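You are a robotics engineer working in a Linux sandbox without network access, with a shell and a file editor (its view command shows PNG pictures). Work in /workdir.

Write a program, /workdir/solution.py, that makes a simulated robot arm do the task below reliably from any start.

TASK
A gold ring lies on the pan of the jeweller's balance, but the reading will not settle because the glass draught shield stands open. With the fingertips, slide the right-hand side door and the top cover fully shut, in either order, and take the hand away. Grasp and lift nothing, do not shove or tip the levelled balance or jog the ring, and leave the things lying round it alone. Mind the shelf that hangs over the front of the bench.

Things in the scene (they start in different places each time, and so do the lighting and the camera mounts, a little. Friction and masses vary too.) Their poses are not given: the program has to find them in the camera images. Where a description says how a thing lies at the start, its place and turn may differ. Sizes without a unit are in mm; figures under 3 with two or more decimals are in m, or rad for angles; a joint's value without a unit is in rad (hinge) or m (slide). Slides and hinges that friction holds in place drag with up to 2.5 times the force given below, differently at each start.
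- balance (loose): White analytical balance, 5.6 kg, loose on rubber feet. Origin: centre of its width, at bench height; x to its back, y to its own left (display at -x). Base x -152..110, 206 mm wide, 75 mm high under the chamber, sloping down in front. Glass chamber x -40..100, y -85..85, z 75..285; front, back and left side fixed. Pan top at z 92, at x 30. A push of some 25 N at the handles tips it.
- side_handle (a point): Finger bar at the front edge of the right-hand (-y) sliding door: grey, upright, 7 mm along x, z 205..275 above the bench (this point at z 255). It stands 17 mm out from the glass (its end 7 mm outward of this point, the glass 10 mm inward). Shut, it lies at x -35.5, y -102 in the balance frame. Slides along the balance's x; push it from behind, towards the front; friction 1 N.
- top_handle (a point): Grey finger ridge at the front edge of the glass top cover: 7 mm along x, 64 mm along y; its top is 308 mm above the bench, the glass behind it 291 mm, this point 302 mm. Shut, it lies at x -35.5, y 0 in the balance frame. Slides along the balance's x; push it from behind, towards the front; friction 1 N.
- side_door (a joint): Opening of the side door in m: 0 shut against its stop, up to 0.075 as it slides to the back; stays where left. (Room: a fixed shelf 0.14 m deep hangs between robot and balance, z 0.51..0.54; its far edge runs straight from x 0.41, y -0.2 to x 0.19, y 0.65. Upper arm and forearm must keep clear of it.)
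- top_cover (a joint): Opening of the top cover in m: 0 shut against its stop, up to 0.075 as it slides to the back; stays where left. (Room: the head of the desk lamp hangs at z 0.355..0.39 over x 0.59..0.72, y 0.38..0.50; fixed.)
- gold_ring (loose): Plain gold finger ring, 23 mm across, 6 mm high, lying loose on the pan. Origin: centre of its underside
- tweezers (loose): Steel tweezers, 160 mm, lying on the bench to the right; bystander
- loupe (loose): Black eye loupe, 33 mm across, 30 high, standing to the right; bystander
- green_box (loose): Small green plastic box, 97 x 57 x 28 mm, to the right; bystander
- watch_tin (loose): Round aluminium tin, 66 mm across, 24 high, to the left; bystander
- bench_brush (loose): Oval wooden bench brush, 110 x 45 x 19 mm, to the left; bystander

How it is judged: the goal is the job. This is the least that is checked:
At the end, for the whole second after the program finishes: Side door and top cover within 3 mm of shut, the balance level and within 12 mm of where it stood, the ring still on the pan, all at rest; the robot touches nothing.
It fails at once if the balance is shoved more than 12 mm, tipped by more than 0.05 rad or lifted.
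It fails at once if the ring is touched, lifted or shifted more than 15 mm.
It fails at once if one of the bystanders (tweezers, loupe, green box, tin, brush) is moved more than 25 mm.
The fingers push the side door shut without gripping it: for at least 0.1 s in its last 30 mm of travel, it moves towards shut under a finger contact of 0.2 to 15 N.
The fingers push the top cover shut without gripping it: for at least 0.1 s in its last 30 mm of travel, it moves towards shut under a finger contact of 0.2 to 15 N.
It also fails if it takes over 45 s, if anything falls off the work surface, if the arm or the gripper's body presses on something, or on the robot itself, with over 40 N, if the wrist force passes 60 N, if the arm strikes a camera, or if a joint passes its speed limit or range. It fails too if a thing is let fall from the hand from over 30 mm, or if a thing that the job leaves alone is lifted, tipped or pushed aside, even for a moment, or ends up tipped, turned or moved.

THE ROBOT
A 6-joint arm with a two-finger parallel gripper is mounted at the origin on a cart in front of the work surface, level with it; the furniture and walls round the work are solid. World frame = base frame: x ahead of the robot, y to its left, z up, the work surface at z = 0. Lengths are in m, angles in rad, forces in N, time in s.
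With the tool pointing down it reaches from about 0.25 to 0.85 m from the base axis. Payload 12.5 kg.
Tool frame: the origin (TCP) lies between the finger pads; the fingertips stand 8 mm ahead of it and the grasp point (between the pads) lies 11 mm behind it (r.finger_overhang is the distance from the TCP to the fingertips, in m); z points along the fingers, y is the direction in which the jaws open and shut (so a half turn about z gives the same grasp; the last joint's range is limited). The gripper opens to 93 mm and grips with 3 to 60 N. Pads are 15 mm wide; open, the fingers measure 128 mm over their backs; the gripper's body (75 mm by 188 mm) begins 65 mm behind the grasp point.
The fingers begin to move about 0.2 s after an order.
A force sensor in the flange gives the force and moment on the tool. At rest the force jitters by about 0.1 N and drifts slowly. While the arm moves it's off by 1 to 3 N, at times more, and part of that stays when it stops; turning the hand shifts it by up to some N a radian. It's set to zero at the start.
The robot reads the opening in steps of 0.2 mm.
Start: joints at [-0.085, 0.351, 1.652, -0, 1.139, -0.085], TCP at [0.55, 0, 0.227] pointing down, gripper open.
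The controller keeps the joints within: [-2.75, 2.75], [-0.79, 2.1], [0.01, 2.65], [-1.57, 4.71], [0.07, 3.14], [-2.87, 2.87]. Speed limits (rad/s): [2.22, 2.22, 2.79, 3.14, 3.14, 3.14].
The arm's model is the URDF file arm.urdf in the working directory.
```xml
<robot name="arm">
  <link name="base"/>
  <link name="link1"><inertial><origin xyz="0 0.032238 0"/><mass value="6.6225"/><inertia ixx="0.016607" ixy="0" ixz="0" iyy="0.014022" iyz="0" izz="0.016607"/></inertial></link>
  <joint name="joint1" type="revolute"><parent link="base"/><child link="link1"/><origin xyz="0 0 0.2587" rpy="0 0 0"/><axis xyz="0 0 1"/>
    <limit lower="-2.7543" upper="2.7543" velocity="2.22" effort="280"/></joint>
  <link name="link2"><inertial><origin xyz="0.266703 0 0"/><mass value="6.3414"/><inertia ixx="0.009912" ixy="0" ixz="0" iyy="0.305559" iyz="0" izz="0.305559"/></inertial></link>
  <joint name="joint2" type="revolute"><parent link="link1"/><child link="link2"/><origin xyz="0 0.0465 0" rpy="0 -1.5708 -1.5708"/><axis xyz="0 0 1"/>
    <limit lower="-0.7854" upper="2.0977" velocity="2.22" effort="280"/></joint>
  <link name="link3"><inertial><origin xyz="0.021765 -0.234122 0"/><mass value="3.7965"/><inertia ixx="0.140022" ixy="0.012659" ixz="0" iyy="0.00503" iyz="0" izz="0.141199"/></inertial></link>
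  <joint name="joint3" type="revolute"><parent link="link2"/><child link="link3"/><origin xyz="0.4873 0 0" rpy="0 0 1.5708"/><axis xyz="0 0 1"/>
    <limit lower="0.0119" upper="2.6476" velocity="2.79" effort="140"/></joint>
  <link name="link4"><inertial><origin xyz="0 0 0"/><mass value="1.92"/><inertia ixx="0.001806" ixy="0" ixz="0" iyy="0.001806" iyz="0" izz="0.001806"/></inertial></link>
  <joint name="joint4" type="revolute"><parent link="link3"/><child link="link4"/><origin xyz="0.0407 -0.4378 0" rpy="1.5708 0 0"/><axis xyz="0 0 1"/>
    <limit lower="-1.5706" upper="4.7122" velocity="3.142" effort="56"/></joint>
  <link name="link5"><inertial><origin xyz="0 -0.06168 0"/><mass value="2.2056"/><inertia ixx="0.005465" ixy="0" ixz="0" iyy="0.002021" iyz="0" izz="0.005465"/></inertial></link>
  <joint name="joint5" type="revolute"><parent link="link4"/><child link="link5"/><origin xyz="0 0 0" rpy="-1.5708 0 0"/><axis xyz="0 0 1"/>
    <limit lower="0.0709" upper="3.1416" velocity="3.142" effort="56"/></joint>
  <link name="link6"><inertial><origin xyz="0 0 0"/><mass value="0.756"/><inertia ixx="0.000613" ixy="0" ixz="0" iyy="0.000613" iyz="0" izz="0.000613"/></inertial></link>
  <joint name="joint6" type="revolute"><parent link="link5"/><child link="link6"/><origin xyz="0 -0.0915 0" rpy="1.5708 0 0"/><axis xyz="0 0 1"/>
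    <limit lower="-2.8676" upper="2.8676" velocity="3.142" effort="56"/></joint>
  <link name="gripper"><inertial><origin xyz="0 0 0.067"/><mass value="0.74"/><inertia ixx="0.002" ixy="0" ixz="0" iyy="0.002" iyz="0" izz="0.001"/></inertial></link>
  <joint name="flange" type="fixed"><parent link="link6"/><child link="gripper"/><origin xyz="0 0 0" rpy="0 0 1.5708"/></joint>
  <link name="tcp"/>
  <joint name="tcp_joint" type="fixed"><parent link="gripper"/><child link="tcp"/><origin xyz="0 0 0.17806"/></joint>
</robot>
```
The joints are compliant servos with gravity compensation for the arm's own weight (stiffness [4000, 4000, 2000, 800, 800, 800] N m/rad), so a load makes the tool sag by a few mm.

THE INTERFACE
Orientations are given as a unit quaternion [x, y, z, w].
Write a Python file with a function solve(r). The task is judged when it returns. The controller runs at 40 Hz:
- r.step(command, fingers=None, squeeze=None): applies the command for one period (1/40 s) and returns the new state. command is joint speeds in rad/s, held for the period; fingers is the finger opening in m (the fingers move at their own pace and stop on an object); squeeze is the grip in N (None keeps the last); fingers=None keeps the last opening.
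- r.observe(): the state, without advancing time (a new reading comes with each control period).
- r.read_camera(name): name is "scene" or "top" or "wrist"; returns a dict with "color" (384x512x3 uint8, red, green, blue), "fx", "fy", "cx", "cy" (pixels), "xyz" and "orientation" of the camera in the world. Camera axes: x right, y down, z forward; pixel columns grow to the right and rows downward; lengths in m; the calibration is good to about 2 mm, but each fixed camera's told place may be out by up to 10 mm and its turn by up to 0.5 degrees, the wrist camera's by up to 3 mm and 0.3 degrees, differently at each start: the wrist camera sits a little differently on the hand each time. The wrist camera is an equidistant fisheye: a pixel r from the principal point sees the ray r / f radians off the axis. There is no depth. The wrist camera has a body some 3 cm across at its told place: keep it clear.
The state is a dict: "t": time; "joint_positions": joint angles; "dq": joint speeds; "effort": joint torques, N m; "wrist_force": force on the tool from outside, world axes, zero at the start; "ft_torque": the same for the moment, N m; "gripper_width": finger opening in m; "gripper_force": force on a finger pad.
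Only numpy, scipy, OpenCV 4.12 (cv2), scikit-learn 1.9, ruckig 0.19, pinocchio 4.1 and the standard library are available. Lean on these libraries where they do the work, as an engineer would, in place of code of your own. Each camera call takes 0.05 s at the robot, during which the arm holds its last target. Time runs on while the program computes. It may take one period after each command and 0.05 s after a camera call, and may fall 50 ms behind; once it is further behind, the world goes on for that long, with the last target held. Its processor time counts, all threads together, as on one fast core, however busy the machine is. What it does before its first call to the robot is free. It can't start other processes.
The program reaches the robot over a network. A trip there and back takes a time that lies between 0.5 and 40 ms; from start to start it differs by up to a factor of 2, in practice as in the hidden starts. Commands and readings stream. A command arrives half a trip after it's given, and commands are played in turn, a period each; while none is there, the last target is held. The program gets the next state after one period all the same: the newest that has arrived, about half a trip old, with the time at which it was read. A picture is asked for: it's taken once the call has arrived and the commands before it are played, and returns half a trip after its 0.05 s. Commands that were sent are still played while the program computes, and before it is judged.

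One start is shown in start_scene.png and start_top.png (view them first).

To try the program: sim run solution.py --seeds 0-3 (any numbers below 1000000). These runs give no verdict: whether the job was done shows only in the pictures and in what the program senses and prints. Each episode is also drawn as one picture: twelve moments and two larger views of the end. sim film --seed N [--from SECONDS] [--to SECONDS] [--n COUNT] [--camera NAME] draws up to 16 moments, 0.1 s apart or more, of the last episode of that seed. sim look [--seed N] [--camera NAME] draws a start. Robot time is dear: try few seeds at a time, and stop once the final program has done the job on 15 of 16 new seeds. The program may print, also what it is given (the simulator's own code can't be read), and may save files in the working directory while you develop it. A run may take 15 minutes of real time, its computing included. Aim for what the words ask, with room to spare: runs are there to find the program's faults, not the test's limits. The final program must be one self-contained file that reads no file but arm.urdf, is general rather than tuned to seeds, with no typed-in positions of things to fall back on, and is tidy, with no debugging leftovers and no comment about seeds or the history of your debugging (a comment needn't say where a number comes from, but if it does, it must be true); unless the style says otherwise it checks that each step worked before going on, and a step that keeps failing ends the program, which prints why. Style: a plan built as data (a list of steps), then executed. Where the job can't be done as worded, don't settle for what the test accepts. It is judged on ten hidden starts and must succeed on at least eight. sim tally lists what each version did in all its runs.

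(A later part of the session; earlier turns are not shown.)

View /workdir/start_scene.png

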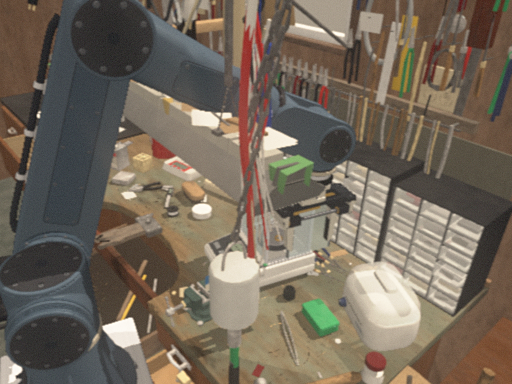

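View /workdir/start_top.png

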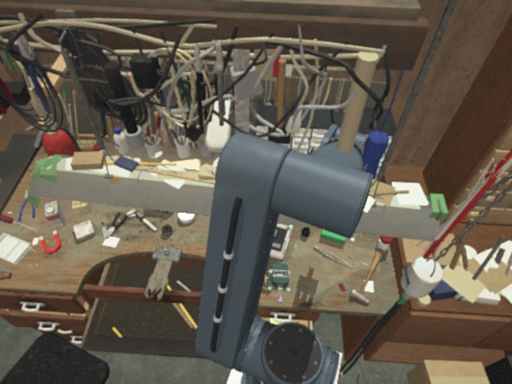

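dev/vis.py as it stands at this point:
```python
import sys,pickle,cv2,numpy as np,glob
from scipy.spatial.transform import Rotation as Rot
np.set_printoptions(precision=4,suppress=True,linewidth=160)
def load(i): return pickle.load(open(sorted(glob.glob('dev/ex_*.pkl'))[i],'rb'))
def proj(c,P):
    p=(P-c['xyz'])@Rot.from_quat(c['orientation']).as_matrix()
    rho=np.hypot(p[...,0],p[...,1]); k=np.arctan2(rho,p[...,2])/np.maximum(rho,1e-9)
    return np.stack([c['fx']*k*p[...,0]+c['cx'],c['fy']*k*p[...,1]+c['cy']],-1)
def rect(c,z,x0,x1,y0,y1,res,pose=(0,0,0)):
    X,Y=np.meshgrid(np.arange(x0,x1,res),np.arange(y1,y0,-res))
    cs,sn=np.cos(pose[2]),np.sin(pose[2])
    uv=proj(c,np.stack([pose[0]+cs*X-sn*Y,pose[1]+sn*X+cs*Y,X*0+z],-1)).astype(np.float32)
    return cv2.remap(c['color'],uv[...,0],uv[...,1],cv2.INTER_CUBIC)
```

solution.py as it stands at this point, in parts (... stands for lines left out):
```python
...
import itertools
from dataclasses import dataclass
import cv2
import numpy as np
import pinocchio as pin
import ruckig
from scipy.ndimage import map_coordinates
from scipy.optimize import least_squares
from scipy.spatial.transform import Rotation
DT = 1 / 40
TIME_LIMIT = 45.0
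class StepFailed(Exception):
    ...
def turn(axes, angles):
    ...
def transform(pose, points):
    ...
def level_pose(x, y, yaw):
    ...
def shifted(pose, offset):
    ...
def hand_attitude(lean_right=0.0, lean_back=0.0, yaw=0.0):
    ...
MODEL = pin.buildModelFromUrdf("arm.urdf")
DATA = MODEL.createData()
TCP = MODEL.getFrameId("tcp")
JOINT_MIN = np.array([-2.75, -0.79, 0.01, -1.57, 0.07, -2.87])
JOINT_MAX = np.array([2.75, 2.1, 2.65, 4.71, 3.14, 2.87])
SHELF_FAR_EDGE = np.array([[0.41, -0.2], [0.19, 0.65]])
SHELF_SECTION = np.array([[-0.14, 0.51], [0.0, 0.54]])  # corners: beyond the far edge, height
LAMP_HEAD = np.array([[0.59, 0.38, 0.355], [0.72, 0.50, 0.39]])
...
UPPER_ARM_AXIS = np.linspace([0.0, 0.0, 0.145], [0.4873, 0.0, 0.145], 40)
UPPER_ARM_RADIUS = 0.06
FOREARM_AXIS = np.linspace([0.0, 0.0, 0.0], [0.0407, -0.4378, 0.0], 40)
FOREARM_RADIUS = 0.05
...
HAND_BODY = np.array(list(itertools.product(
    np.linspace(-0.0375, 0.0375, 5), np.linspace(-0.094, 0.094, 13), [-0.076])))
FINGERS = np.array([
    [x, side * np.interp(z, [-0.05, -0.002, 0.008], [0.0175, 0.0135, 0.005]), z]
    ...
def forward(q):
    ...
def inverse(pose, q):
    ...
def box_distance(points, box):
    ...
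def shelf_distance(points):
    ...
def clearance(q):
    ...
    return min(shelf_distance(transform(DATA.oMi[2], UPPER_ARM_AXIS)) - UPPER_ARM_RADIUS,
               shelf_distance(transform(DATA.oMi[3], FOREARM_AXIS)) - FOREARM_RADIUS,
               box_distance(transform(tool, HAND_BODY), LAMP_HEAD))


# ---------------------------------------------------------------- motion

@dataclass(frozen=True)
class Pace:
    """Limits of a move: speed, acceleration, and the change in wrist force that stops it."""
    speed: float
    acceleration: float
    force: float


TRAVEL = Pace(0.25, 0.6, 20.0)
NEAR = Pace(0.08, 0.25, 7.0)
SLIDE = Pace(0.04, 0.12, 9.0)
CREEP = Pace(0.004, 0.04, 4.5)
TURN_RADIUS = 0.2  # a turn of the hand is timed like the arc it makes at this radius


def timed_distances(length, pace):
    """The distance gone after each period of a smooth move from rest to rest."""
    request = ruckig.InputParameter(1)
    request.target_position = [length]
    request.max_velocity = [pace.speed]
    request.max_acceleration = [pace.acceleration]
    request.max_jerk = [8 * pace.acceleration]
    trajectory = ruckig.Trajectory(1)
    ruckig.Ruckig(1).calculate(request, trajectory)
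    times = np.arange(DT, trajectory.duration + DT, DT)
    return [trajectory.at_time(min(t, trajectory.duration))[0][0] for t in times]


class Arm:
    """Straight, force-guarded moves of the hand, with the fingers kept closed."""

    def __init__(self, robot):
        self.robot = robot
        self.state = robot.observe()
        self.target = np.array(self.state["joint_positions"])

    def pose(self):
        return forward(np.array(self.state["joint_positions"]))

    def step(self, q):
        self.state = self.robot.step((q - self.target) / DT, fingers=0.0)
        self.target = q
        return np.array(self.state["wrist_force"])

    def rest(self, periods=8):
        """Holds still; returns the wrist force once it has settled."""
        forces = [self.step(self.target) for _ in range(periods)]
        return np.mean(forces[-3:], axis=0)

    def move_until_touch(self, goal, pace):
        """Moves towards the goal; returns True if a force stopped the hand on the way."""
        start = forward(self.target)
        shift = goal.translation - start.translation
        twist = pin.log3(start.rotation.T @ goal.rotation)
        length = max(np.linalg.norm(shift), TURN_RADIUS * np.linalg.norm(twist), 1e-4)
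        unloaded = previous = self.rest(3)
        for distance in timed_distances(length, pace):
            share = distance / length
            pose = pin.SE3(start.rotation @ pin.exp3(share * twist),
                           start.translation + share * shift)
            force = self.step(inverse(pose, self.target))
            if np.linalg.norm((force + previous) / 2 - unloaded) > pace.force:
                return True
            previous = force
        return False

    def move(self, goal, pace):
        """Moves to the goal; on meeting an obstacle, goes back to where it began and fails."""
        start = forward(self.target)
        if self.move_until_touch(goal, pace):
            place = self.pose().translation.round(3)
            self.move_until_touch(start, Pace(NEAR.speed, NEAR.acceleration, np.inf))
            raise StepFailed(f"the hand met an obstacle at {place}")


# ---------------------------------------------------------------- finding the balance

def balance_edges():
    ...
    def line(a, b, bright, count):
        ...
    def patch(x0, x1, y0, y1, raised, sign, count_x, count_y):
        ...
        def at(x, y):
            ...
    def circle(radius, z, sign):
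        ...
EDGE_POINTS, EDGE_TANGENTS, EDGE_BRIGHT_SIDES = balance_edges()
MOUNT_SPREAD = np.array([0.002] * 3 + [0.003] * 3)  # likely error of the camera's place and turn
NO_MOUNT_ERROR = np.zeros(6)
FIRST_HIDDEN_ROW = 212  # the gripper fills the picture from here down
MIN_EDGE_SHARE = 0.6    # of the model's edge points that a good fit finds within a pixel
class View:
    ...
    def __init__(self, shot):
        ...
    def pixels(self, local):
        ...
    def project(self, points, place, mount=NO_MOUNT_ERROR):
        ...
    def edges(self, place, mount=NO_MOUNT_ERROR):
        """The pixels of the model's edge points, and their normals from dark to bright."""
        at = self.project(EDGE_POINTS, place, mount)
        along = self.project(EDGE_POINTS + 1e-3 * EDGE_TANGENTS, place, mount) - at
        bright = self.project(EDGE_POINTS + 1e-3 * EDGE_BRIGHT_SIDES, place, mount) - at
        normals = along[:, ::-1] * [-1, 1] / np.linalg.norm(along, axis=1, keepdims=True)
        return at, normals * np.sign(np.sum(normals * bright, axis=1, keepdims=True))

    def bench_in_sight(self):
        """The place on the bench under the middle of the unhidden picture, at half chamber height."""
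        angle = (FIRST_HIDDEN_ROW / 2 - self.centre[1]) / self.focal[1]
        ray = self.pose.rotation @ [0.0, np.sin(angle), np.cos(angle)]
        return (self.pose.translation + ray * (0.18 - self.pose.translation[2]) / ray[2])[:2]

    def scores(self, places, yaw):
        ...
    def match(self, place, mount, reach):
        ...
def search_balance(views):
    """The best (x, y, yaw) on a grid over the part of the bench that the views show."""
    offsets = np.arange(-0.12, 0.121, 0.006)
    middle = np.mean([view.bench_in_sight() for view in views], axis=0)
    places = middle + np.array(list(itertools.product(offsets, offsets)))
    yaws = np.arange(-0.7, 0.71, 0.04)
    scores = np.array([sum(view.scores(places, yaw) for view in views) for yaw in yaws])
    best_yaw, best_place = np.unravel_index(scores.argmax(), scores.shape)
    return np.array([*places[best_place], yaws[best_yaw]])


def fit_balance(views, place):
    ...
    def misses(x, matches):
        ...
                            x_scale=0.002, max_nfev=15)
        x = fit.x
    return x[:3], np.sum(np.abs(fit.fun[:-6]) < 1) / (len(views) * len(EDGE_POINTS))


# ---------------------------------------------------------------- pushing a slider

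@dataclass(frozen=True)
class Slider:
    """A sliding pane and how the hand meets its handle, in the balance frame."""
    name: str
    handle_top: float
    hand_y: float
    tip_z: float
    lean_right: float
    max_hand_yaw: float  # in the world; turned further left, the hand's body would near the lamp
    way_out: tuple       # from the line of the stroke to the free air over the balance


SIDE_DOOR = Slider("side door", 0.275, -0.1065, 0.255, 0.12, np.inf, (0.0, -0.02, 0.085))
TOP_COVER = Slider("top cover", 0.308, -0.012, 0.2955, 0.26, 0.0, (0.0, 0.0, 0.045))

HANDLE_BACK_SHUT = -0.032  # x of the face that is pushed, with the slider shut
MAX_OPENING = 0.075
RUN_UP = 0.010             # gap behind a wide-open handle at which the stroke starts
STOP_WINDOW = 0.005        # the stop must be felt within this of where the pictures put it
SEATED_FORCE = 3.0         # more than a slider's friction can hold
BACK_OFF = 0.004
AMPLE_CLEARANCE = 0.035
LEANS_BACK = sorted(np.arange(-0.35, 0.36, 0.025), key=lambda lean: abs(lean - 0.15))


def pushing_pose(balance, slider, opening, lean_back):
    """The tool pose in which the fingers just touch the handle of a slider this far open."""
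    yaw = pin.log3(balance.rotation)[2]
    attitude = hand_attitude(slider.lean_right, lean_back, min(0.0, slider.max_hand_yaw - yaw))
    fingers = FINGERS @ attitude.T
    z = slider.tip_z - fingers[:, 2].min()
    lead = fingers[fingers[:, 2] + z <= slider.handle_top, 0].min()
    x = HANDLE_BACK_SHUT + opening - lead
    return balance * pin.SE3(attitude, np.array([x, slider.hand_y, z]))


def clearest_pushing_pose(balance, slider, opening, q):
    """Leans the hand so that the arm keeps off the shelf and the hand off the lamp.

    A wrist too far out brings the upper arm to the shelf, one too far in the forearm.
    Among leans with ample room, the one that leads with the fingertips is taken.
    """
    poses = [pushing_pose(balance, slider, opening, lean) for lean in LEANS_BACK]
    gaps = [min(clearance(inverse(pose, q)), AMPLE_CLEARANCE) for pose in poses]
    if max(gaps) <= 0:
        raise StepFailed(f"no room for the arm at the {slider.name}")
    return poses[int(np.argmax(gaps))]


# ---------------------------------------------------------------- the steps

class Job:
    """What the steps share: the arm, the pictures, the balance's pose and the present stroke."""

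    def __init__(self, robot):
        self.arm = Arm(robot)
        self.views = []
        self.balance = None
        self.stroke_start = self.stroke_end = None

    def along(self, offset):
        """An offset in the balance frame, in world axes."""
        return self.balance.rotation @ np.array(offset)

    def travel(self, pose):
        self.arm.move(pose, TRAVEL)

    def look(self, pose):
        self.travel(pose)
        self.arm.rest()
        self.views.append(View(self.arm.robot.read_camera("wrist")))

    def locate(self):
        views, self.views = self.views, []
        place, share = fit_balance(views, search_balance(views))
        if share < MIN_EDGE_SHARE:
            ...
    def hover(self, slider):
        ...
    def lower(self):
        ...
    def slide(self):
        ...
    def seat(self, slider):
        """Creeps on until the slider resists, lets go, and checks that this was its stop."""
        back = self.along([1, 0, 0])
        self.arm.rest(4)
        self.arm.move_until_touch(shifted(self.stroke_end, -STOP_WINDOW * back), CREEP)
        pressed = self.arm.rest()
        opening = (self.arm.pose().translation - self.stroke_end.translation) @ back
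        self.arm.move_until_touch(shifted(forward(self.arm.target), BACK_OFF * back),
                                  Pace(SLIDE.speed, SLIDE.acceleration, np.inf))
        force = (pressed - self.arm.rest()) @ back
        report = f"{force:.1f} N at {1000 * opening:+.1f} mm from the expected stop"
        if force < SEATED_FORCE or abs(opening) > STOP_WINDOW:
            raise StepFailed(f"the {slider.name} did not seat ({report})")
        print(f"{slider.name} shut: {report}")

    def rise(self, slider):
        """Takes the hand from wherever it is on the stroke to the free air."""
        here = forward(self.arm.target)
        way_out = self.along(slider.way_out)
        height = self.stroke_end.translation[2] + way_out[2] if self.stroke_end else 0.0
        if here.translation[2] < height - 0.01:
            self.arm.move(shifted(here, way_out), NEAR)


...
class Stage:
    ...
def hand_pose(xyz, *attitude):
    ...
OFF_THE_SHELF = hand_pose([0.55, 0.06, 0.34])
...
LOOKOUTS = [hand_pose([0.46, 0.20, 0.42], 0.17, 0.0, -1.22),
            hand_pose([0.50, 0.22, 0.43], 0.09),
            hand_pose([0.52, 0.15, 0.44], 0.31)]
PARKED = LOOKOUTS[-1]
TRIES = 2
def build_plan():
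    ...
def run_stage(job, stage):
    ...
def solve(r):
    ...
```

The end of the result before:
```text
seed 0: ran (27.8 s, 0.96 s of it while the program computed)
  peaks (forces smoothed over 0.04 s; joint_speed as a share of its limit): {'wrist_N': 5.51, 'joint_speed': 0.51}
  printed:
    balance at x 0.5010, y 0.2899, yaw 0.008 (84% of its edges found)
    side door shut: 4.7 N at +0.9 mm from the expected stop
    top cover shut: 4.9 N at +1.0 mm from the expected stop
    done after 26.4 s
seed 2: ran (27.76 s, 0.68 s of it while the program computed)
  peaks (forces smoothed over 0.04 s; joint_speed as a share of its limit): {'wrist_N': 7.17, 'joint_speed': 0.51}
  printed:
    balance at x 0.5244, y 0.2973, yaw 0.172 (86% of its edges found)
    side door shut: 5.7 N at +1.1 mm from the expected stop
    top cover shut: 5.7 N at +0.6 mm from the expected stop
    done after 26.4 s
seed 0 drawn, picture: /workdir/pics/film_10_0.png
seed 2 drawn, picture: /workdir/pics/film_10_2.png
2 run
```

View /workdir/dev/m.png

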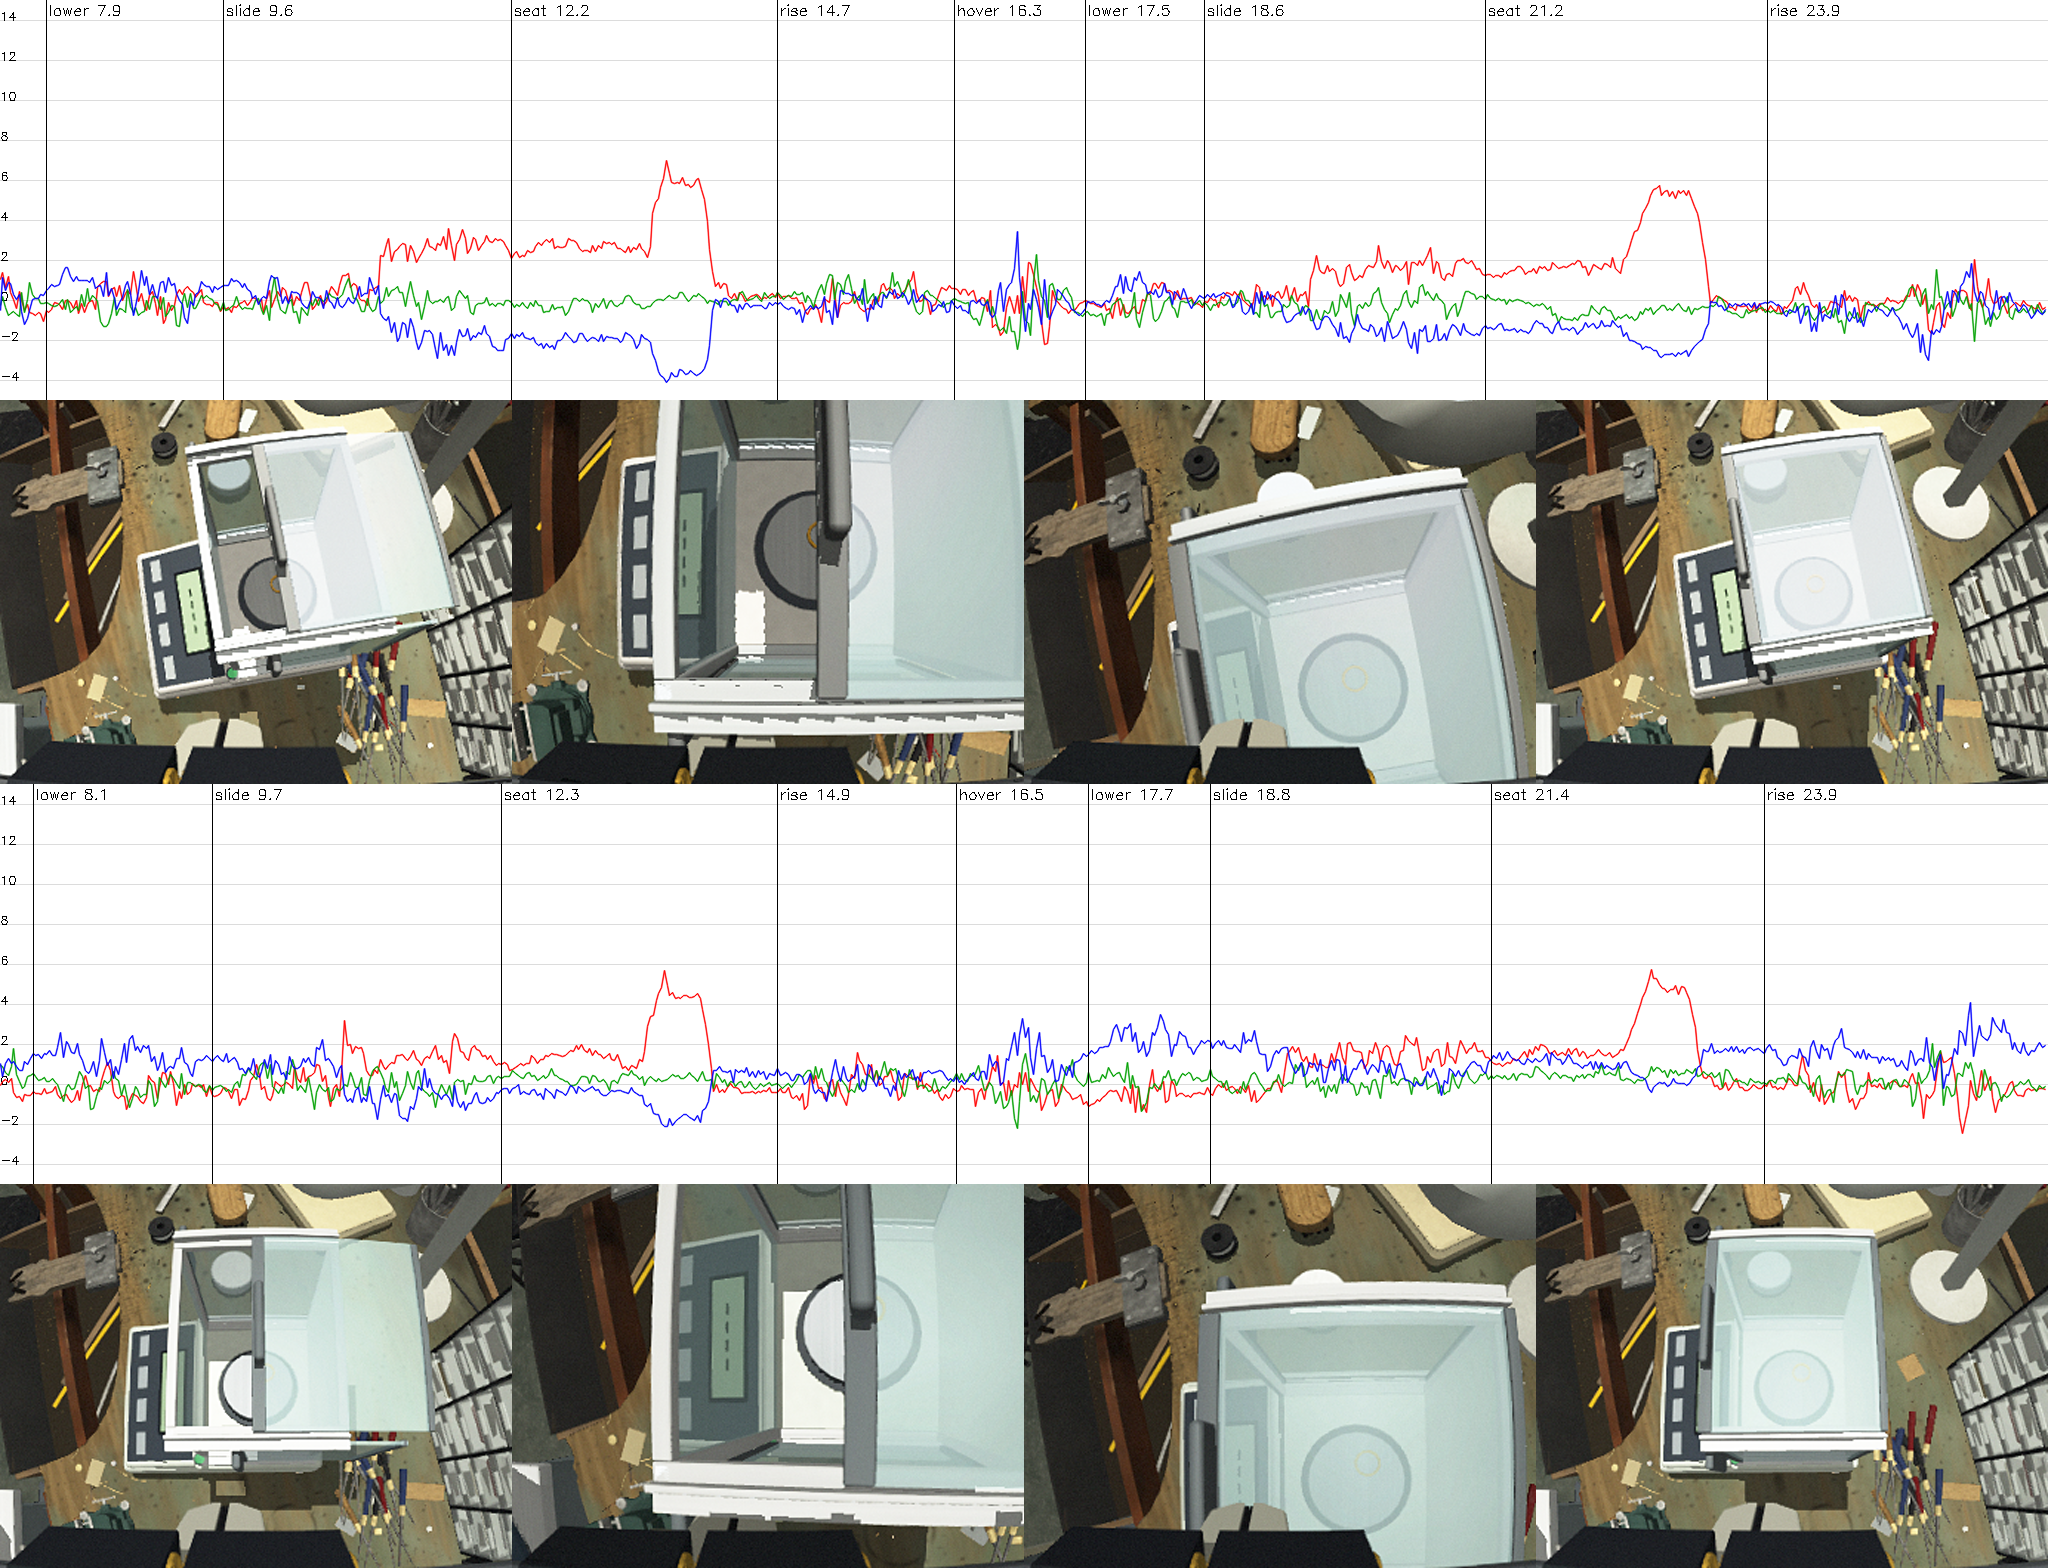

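```bash
cd /workdir; cat > dev/aud.py <<'E'
import sys; sys.path[:0]=['dev','.']
from vis import *
import solution as S, pinocchio as pin
from scipy.ndimage import uniform_filter1d as uf
for i in sys.argv[1:]:
    log,shots,marks=pickle.load(open(sorted(glob.glob('dev/run_*.pkl'))[int(i)],'rb'))
    q=np.array([s['joint_positions'] for s in log]); dq=np.array([s['dq'] for s in log]); e=np.array([s['effort'] for s in log])
    dd=np.gradient(uf(dq,3,axis=0),axis=0)*40
    res=uf(e-np.array([pin.rnea(S.MODEL,S.DATA,a,b,c).copy() for a,b,c in zip(q,dq,dd)]),5,axis=0)
    n0=marks[0][0]+50; n1=marks[-1][0]+30
    V=[S.View(c) for c in shots]; B=marks[0][2]; p=np.array([B[0,3],B[1,3],np.arctan2(B[1,0],B[0,0])])
    a=S.fit_balance([V[2]],p); b=S.fit_balance([V[-1]],p)
    print(p,'torque resid near work',np.abs(res[n0:n1,:3]).max(0).round(1),'all',np.abs(res[:,:3]).max(0).round(1),'min clr %.3f'%min(S.clearance(k) for k in q[60:]),'shift mm/mrad',((b[0]-a[0])*1000).round(1))
E
python3 dev/aud.py -2 -1
```

View /workdir/pics/film_10_2.png

```text
[0.5244 0.2973 0.1724] torque resid near work [2.4 2.1 1.3] all [5.7 2.4 1.7] min clr 0.028 shift mm/mrad [-1.5 -0.3 -0.5]
[0.501  0.2899 0.0078] torque resid near work [2.1 1.3 1.3] all [5.7 2.2 1.7] min clr 0.029 shift mm/mrad [-6.9 -0.4 -1.6]
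```

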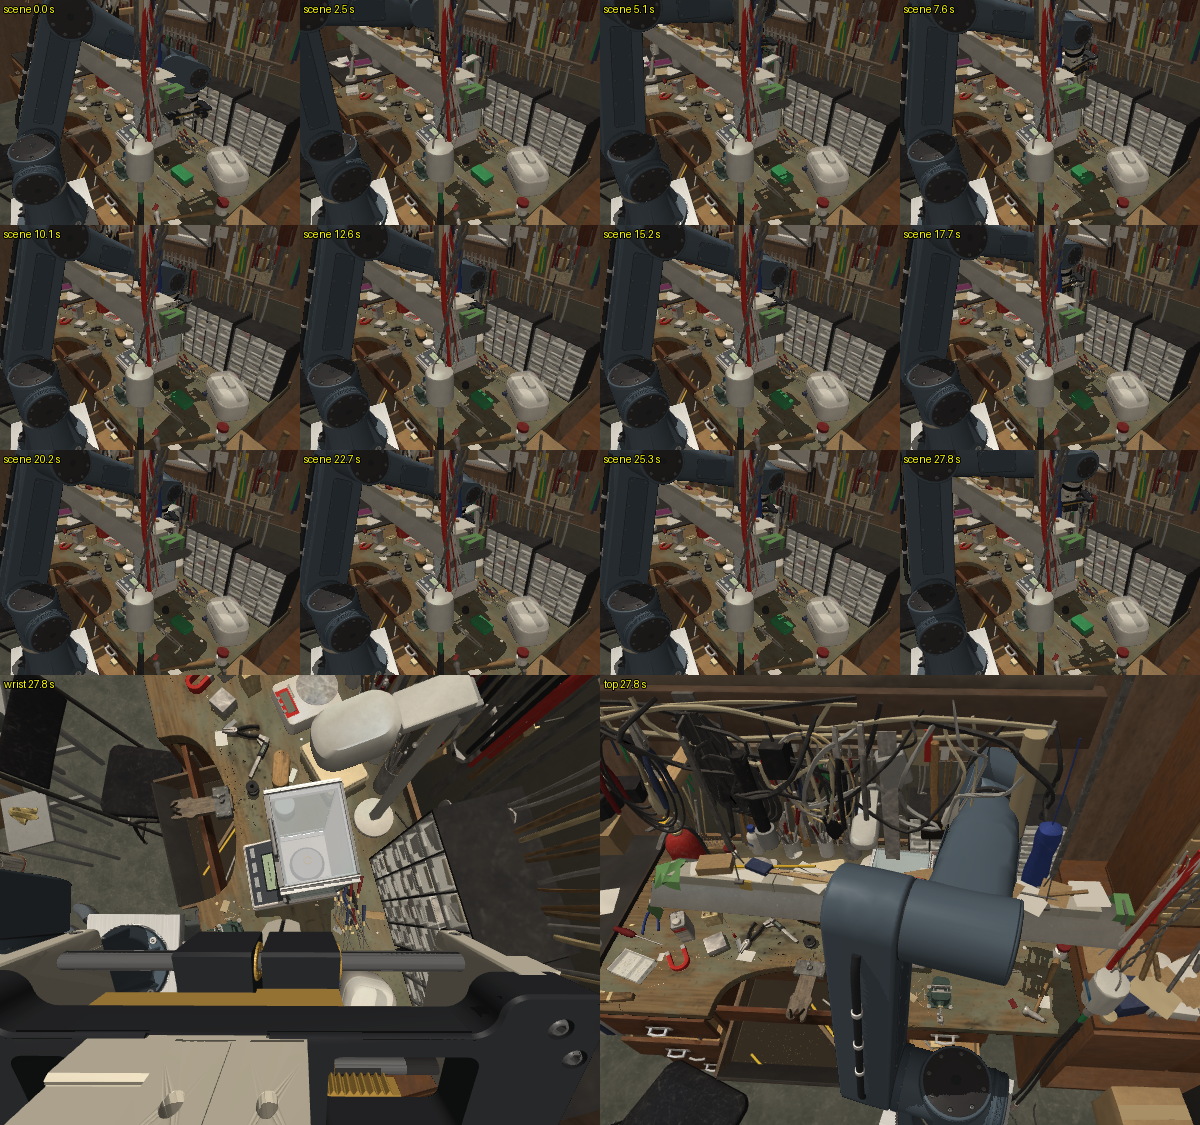

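```bash
cd /workdir; python3 - <<'E'
import sys; sys.path[:0]=['dev','.']
from vis import *
rows=[]
for f in sorted(glob.glob('dev/run_*.pkl')):
    log,shots,marks=pickle.load(open(f,'rb')); B=marks[0][2]; p=(B[0,3],B[1,3],np.arctan2(B[1,0],B[0,0]))
    a,b=[rect(shots[k],.058,-.16,-.105,-.11,.11,.0005,p).mean(2) for k in(2,-1)]
    print('keypad shift mm',np.array(cv2.phaseCorrelate(a,b,cv2.createHanningWindow(a.shape[::-1],cv2.CV_64F))[0])*.5)
    rows.append(np.hstack([rect(shots[k],.285,-.08,.19,-.135,.115,.0004,p)[...,::-1] for k in(2,-1)]))
cv2.imwrite('dev/m.png',np.vstack(rows))
E
python3 - <<'E'
s=open('/workdir/solution.py').read()
def rep(a,b):
    global s
    assert s.count(a)==1,a
    s=s.replace(a,b)
rep("np.arange(-0.35, 0.36, 0.025)","np.arange(-0.4, 0.36, 0.025)")
rep('''        way_out = self.along(slider.way_out)
        height = self.stroke_end.translation[2] + way_out[2] if self.stroke_end else 0.0
        if here.translation[2] < height - 0.01:
            self.arm.move(shifted(here, way_out), NEAR)
''','''        if here.translation[2] < slider.tip_z + slider.way_out[2]:
            self.arm.move(shifted(here, self.along(slider.way_out)), NEAR)
''')
rep('''    def bench_in_sight(self):
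        """The place on the bench under the middle of the unhidden picture, at half chamber height."""''','''    def place_in_sight(self):
        """The (x, y) seen at half the chamber's height in the middle of the unhidden picture."""''')
rep("view.bench_in_sight()","view.place_in_sight()")
rep("LEANS_BACK =","# The leans to choose from, those nearest to leading with the fingertips first.\nLEANS_BACK =")
rep('''    Among leans with ample room, the one that leads with the fingertips is taken.
''','')
rep("NEAR = Pace(0.08, 0.25, 7.0)\n","NEAR = Pace(0.08, 0.25, 7.0)\n")
rep("TURN_RADIUS = 0.2 ","RELEASE = Pace(0.04, 0.12, np.inf)  # backing out of a contact, which is bound to change the force\nTURN_RADIUS = 0.2 ")
rep("Pace(NEAR.speed, NEAR.acceleration, np.inf))","RELEASE)")
rep('''BACK_OFF * back),
                                  Pace(SLIDE.speed, SLIDE.acceleration, np.inf))''',"BACK_OFF * back), RELEASE)")
s=s[:s.index("@dataclass(frozen=True)\nclass Stage")]+'''@dataclass(frozen=True)
class Stage:
    """Steps as (method of Job, arguments...), and the steps that recover from a failure."""
    name: str
    seconds: float  # about how long it takes
    steps: list
    recovery: tuple = ()


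def hand_pose(xyz, *attitude):
    return pin.SE3(hand_attitude(*attitude), np.array(xyz))


# The first move goes up and to the left, which draws the upper arm away from the shelf.
OFF_THE_SHELF = hand_pose([0.55, 0.06, 0.34])
# Views of the bench between shelf and lamp; the turned one shows up the camera's mount error.
LOOKOUTS = [hand_pose([0.46, 0.20, 0.42], 0.17, 0.0, -1.22),
            hand_pose([0.50, 0.22, 0.43], 0.09),
            hand_pose([0.52, 0.15, 0.44], 0.31)]
PARKED = LOOKOUTS[-1]
TRIES = 2


def shutting(slider):
    steps = [(Job.hover, slider), (Job.lower,), (Job.slide,), (Job.seat, slider),
             (Job.rise, slider)]
    return Stage(f"shut the {slider.name}", 10.0, steps, recovery=((Job.rise, slider),))


PLAN = [
    Stage("leave the start", 1.5, [(Job.travel, OFF_THE_SHELF)]),
    Stage("find the balance", 7.0, [*((Job.look, pose) for pose in LOOKOUTS), (Job.locate,)]),
    shutting(SIDE_DOOR),
    shutting(TOP_COVER),
    Stage("take the hand away", 2.0, [(Job.travel, PARKED)]),
]


def run_steps(job, name, steps):
    """Returns whether all the steps worked, and prints why if not."""
    try:
        for action, *arguments in steps:
            action(job, *arguments)
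    except StepFailed as failure:
        print(f"{name}: {failure}")
        return False
    return True


def run_stage(job, stage, seconds_needed):
    """Runs a stage; after a failure, recovers and tries again while there is time."""
    for _ in range(TRIES):
        if run_steps(job, stage.name, stage.steps):
            return True
        if not run_steps(job, "recovery", stage.recovery):
            break
        if job.arm.state["t"] + seconds_needed > TIME_LIMIT:
            print("no time is left for another try")
            break
    return False


def solve(r):
    job = Job(r)
    for index, stage in enumerate(PLAN):
        if not run_stage(job, stage, sum(later.seconds for later in PLAN[index:])):
            print(f"gave up: could not {stage.name}")
            return
    job.arm.rest()
    print(f"done after {job.arm.state['t']:.1f} s")
'''
open('/workdir/solution.py','w').write(s)
E
python3 dev/off2.py
```

View /workdir/dev/m.png

```text
keypad shift mm [ 0.0599 -0.1682]
keypad shift mm [-0.047   0.0594]
start [-0.016  0.009  0.347  0.144  0.225 -0.085]
0.48 0.245 -0.2 [0.026 0.017 0.149 0.013 0.067 0.025] [ 3. 20.  3. 10.]
0.48 0.245 0.1 [0.026 0.027 0.124 0.025 0.075 0.025] [-6. 13. -1.  7.]
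0.48 0.245 0.4 [0.025 0.027 0.103 0.023 0.075 0.025] [-14.   4.  -6.   2.]
0.48 0.335 -0.2 [0.026 0.024 0.061 0.013 0.075 0.025] [ 4. 20.  6.  8.]
0.48 0.335 0.1 [0.026 0.033 0.035 0.023 0.075 0.025] [ -4.  14. -14.   7.]
0.48 0.335 0.4 [0.026 0.026 0.024 0.025 0.075 0.025] [-13.   6. -25.   2.]
0.52 0.245 -0.2 [0.026 0.025 0.142 0.025 0.075 0.025] [-6. 13. -6.  8.]
0.52 0.245 0.1 [0.026 0.024 0.123 0.02  0.075 0.025] [-16.   3. -10.   7.]
0.52 0.245 0.4 [0.014 0.023 0.102 0.008 0.075 0.025] [-23.  -7. -13.   2.]
0.52 0.335 -0.2 [0.026 0.032 0.053 0.023 0.075 0.025] [-4. 14. -3.  8.]
0.52 0.335 0.1 [0.026 0.032 0.034 0.023 0.075 0.025] [-14.   6. -19.   7.]
0.52 0.335 0.4 [0.026 0.028 0.013 0.008 0.075 0.025] [-23.  -4. -23.   2.]
0.56 0.245 -0.2 [0.024 0.026 0.134 0.023 0.075 0.025] [-14.   4. -14.   4.]
0.56 0.245 0.1 [0.015 0.022 0.123 0.008 0.075 0.025] [-23.  -6. -19.  -1.]
0.56 0.245 0.4 no room for the arm at the side door
0.56 0.335 -0.2 [0.026 0.034 0.045 0.025 0.075 0.025] [-13.   6. -12.   7.]
0.56 0.335 0.1 [0.026 0.028 0.033 0.008 0.075 0.025] [-23.  -4. -18.   1.]
0.56 0.335 0.4 no room for the arm at the side door
```

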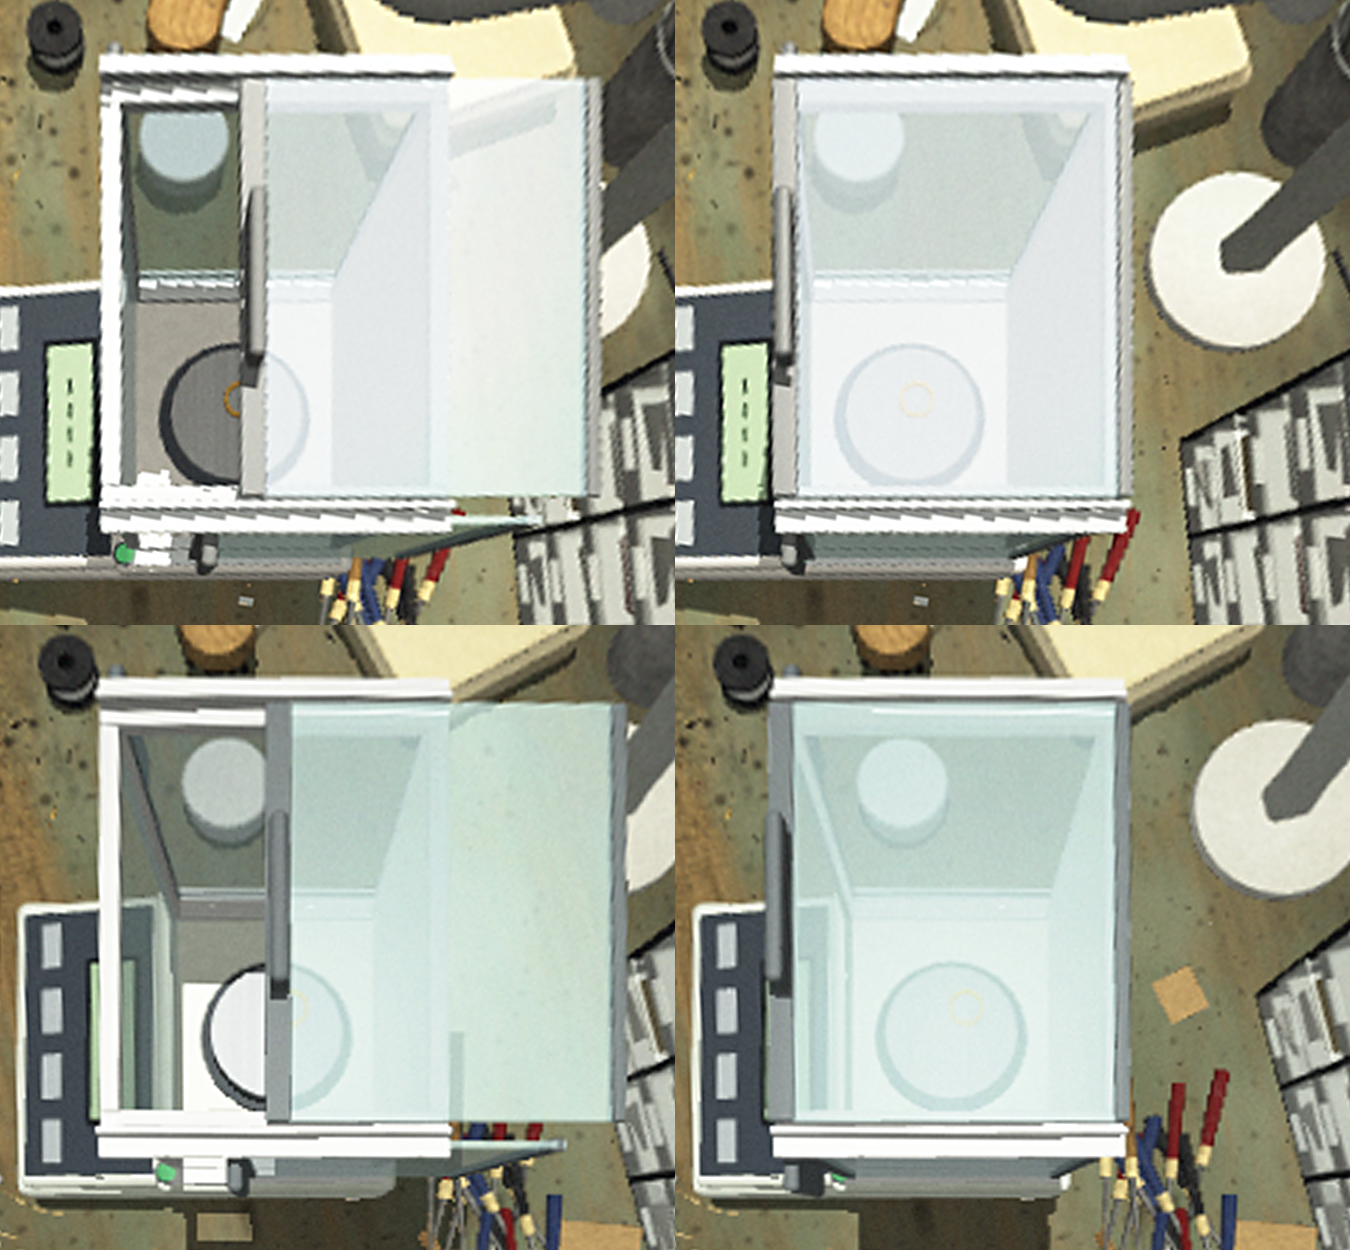

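```bash
cd /workdir; sim run solution.py --seeds 100-105
```

```text
seed 100: ran (27.86 s, 0.82 s of it while the program computed)
  peaks (forces smoothed over 0.04 s; joint_speed as a share of its limit): {'wrist_N': 6.38, 'joint_speed': 0.51}
  printed:
    balance at x 0.5649, y 0.3201, yaw 0.054 (84% of its edges found)
    side door shut: 5.5 N at +1.1 mm from the expected stop
    top cover shut: 5.7 N at +0.9 mm from the expected stop
    done after 26.6 s
seed 101: ran (28.08 s, 1.3 s of it while the program computed)
  peaks (forces smoothed over 0.04 s; joint_speed as a share of its limit): {'wrist_N': 6.75, 'joint_speed': 0.51}
  printed:
    balance at x 0.5235, y 0.2720, yaw 0.122 (82% of its edges found)
    side door shut: 4.3 N at +0.9 mm from the expected stop
    top cover shut: 5.9 N at +0.8 mm from the expected stop
    done after 26.8 s
seed 102: ran (27.92 s, 1.04 s of it while the program computed)
  peaks (forces smoothed over 0.04 s; joint_speed as a share of its limit): {'wrist_N': 7.32, 'joint_speed': 0.51}
  printed:
    balance at x 0.5843, y 0.2002, yaw -0.167 (78% of its edges found)
    side door shut: 5.2 N at +0.7 mm from the expected stop
    top cover shut: 5.9 N at +0.9 mm from the expected stop
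    done after 26.6 s
seed 103: ran (27.83 s, 0.92 s of it while the program computed)
  peaks (forces smoothed over 0.04 s; joint_speed as a share of its limit): {'wrist_N': 7.47, 'joint_speed': 0.51}
  printed:
    balance at x 0.5145, y 0.2735, yaw 0.256 (79% of its edges found)
    side door shut: 5.0 N at +0.9 mm from the expected stop
    top cover shut: 6.8 N at +0.5 mm from the expected stop
    done after 26.5 s
seed 104: ran (27.55 s, 0.67 s of it while the program computed)
  peaks (forces smoothed over 0.04 s; joint_speed as a share of its limit): {'wrist_N': 6.59, 'joint_speed': 0.51}
  printed:
    balance at x 0.5554, y 0.2942, yaw -0.005 (85% of its edges found)
    side door shut: 5.3 N at +0.9 mm from the expected stop
    top cover shut: 5.8 N at +1.1 mm from the expected stop
    done after 26.2 s
seed 105: ran (27.87 s, 0.81 s of it while the program computed)
  peaks (forces smoothed over 0.04 s; joint_speed as a share of its limit): {'wrist_N': 6.76, 'joint_speed': 0.51}
  printed:
    balance at x 0.5321, y 0.3164, yaw 0.250 (88% of its edges found)
    side door shut: 5.2 N at +0.8 mm from the expected stop
    top cover shut: 6.5 N at +0.9 mm from the expected stop
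    done after 26.6 s
seed 100 drawn, picture: /workdir/pics/film_16_100.png
seed 101 drawn, picture: /workdir/pics/film_16_101.png
seed 102 drawn, picture: /workdir/pics/film_16_102.png
seed 103 drawn, picture: /workdir/pics/film_16_103.png
seed 104 drawn, picture: /workdir/pics/film_16_104.png
seed 105 drawn, picture: /workdir/pics/film_16_105.png
6 run
```

```bash
cd /workdir; for s in $(seq 200 247); do f=$(sim look --seed $s --camera wrist | sed 's/picture: //'); cp $f dev/w_$s.png; done; python3 - <<'E'
import cv2,numpy as np
im=[cv2.imread('/workdir/dev/w_%d.png'%s)[:130,50:400] for s in range(200,248)]
cv2.imwrite('/workdir/dev/m.png',np.vstack([np.hstack(im[i:i+6]) for i in range(0,48,6)]))
E
```

View /workdir/dev/m.png

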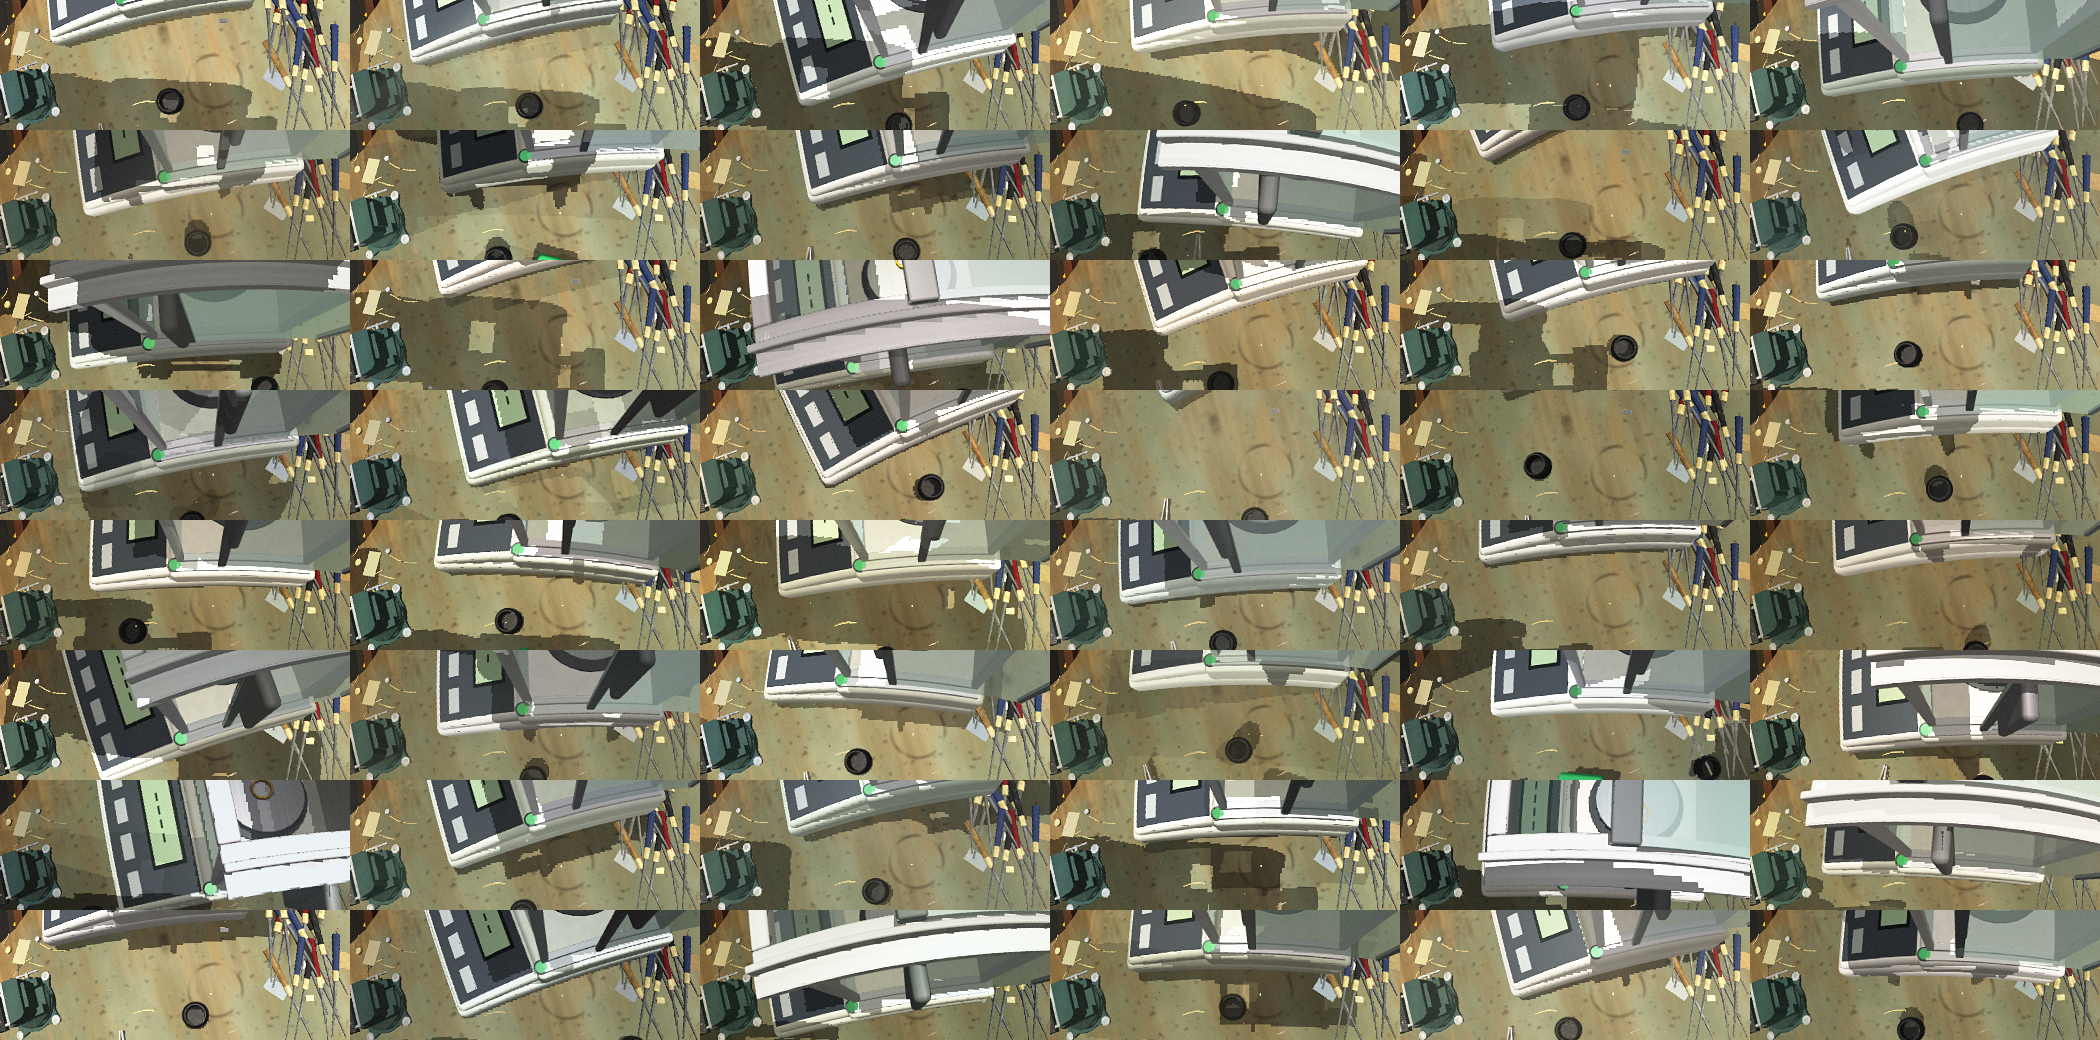

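```bash
cd /workdir; cat > dev/dist.py <<'E'
import sys; sys.path[:0]=['dev','.']
from vis import *
import solution as S, itertools
w=pickle.load(open(sorted(glob.glob('dev/probe_*.pkl'))[0],'rb'))['wrist']
def back(c,uv,z):
    a=(np.array(uv)-[c['cx'],c['cy']])/c['fx']; t=np.linalg.norm(a); d=Rot.from_quat(c['orientation']).apply([*(a/t*np.sin(t)),np.cos(t)])
    return c['xyz']+d*(z-c['xyz'][2])/d[2]
def bubble(im,rows=140):
    i=im[:rows].astype(int); m=((i[...,1]-i[...,0]>45)&(i[...,1]-i[...,2]>25)&(i[...,1]>110)).astype(np.uint8)
    n,l,st,ce=cv2.connectedComponentsWithStats(m); k=[j for j in range(1,n) if 15<st[j,4]<160 and st[j,2]<15]
    return ce[k[0]] if k else None
X=pickle.load(open('dev/fit.pkl','rb'))[1]; c=load(0)[0]; b=S.level_pose(*X[0,:3]).actInv(back(c,bubble(c['color']),.078)); print(b)
out=[]
for s in range(200,248):
    c=dict(w); c['color']=cv2.imread('dev/w_%d.png'%s)[...,::-1]; uv=bubble(c['color'])
    if uv is None: print(s,'-'); continue
    p=back(c,uv,.078); v=S.View(c); best=(-9,)
    for yaw in np.arange(-.4,.65,.02):
        o=(p-S.turn('z',yaw)@b)[:2]+np.array(list(itertools.product((-.003,0,.003),repeat=2))); sc=v.scores(o,yaw)
        if sc.max()>best[0]: best=(sc.max(),*o[sc.argmax()],yaw)
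    out.append([s,*best[1:]]); print(s,np.round(best,3))
np.save('dev/dist.npy',out); o=np.array(out); print(o.min(0),o.max(0),o.mean(0),o.std(0)); print(np.corrcoef(o[:,1:].T))
print([S.View(c).place_in_sight() for c in load(1)[1:]])
E
python3 dev/dist.py
```

```text
[-0.0435 -0.0904  0.078 ]
200 [0.089 0.503 0.285 0.1  ]
201 [0.152 0.51  0.266 0.22 ]
202 [0.315 0.552 0.217 0.3  ]
203 [0.098 0.554 0.263 0.06 ]
204 [0.089 0.566 0.268 0.08 ]
205 [0.265 0.54  0.208 0.1  ]
206 [0.21  0.548 0.23  0.14 ]
207 [0.143 0.561 0.252 0.12 ]
208 [0.179 0.573 0.25  0.24 ]
209 [ 0.217  0.58   0.186 -0.08 ]
210 -
211 [0.205 0.542 0.251 0.32 ]
212 [0.202 0.54  0.192 0.06 ]
213 -
214 [0.297 0.539 0.169 0.14 ]
215 [0.179 0.558 0.258 0.3  ]
216 [0.126 0.555 0.275 0.32 ]
217 [0.08  0.533 0.28  0.08 ]
218 [0.261 0.543 0.211 0.16 ]
219 [0.277 0.581 0.224 0.26 ]
220 [0.232 0.562 0.246 0.42 ]
221 -
222 -
223 [0.098 0.57  0.252 0.   ]
224 [0.205 0.571 0.228 0.04 ]
225 [ 0.116  0.573  0.239 -0.1  ]
226 [0.203 0.55  0.231 0.1  ]
227 [0.241 0.542 0.22  0.06 ]
228 [0.089 0.549 0.277 0.12 ]
229 [0.098 0.559 0.257 0.04 ]
230 [0.337 0.547 0.189 0.32 ]
231 [0.254 0.569 0.213 0.04 ]
232 [ 0.114  0.547  0.239 -0.12 ]
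233 [0.08  0.559 0.267 0.   ]
234 [ 0.184  0.575  0.229 -0.02 ]
235 [0.316 0.574 0.193 0.02 ]
236 [0.543 0.592 0.165 0.2  ]
237 [0.213 0.551 0.241 0.32 ]
238 [0.089 0.549 0.273 0.18 ]
239 [0.154 0.564 0.241 0.04 ]
240 [0.25  0.564 0.162 0.02 ]
241 [ 0.192  0.555  0.189 -0.08 ]
242 -
243 [0.308 0.557 0.222 0.36 ]
244 [0.23  0.535 0.179 0.18 ]
245 [ 0.162  0.559  0.234 -0.04 ]
246 [0.201 0.571 0.237 0.24 ]
247 [ 0.187  0.578  0.226 -0.04 ]
[200.       0.5034   0.1618  -0.12  ] [247.       0.5923   0.2847   0.42  ] [223.7209   0.5558   0.2311   0.1214] [14.1147  0.0174  0.0326  0.1358]
[[ 1.     -0.2563 -0.1743]
 [-0.2563  1.      0.1187]
 [-0.1743  0.1187  1.    ]]
[array([0.5346, 0.3154]), array([0.5146, 0.3183]), array([0.5773, 0.2271])]
```

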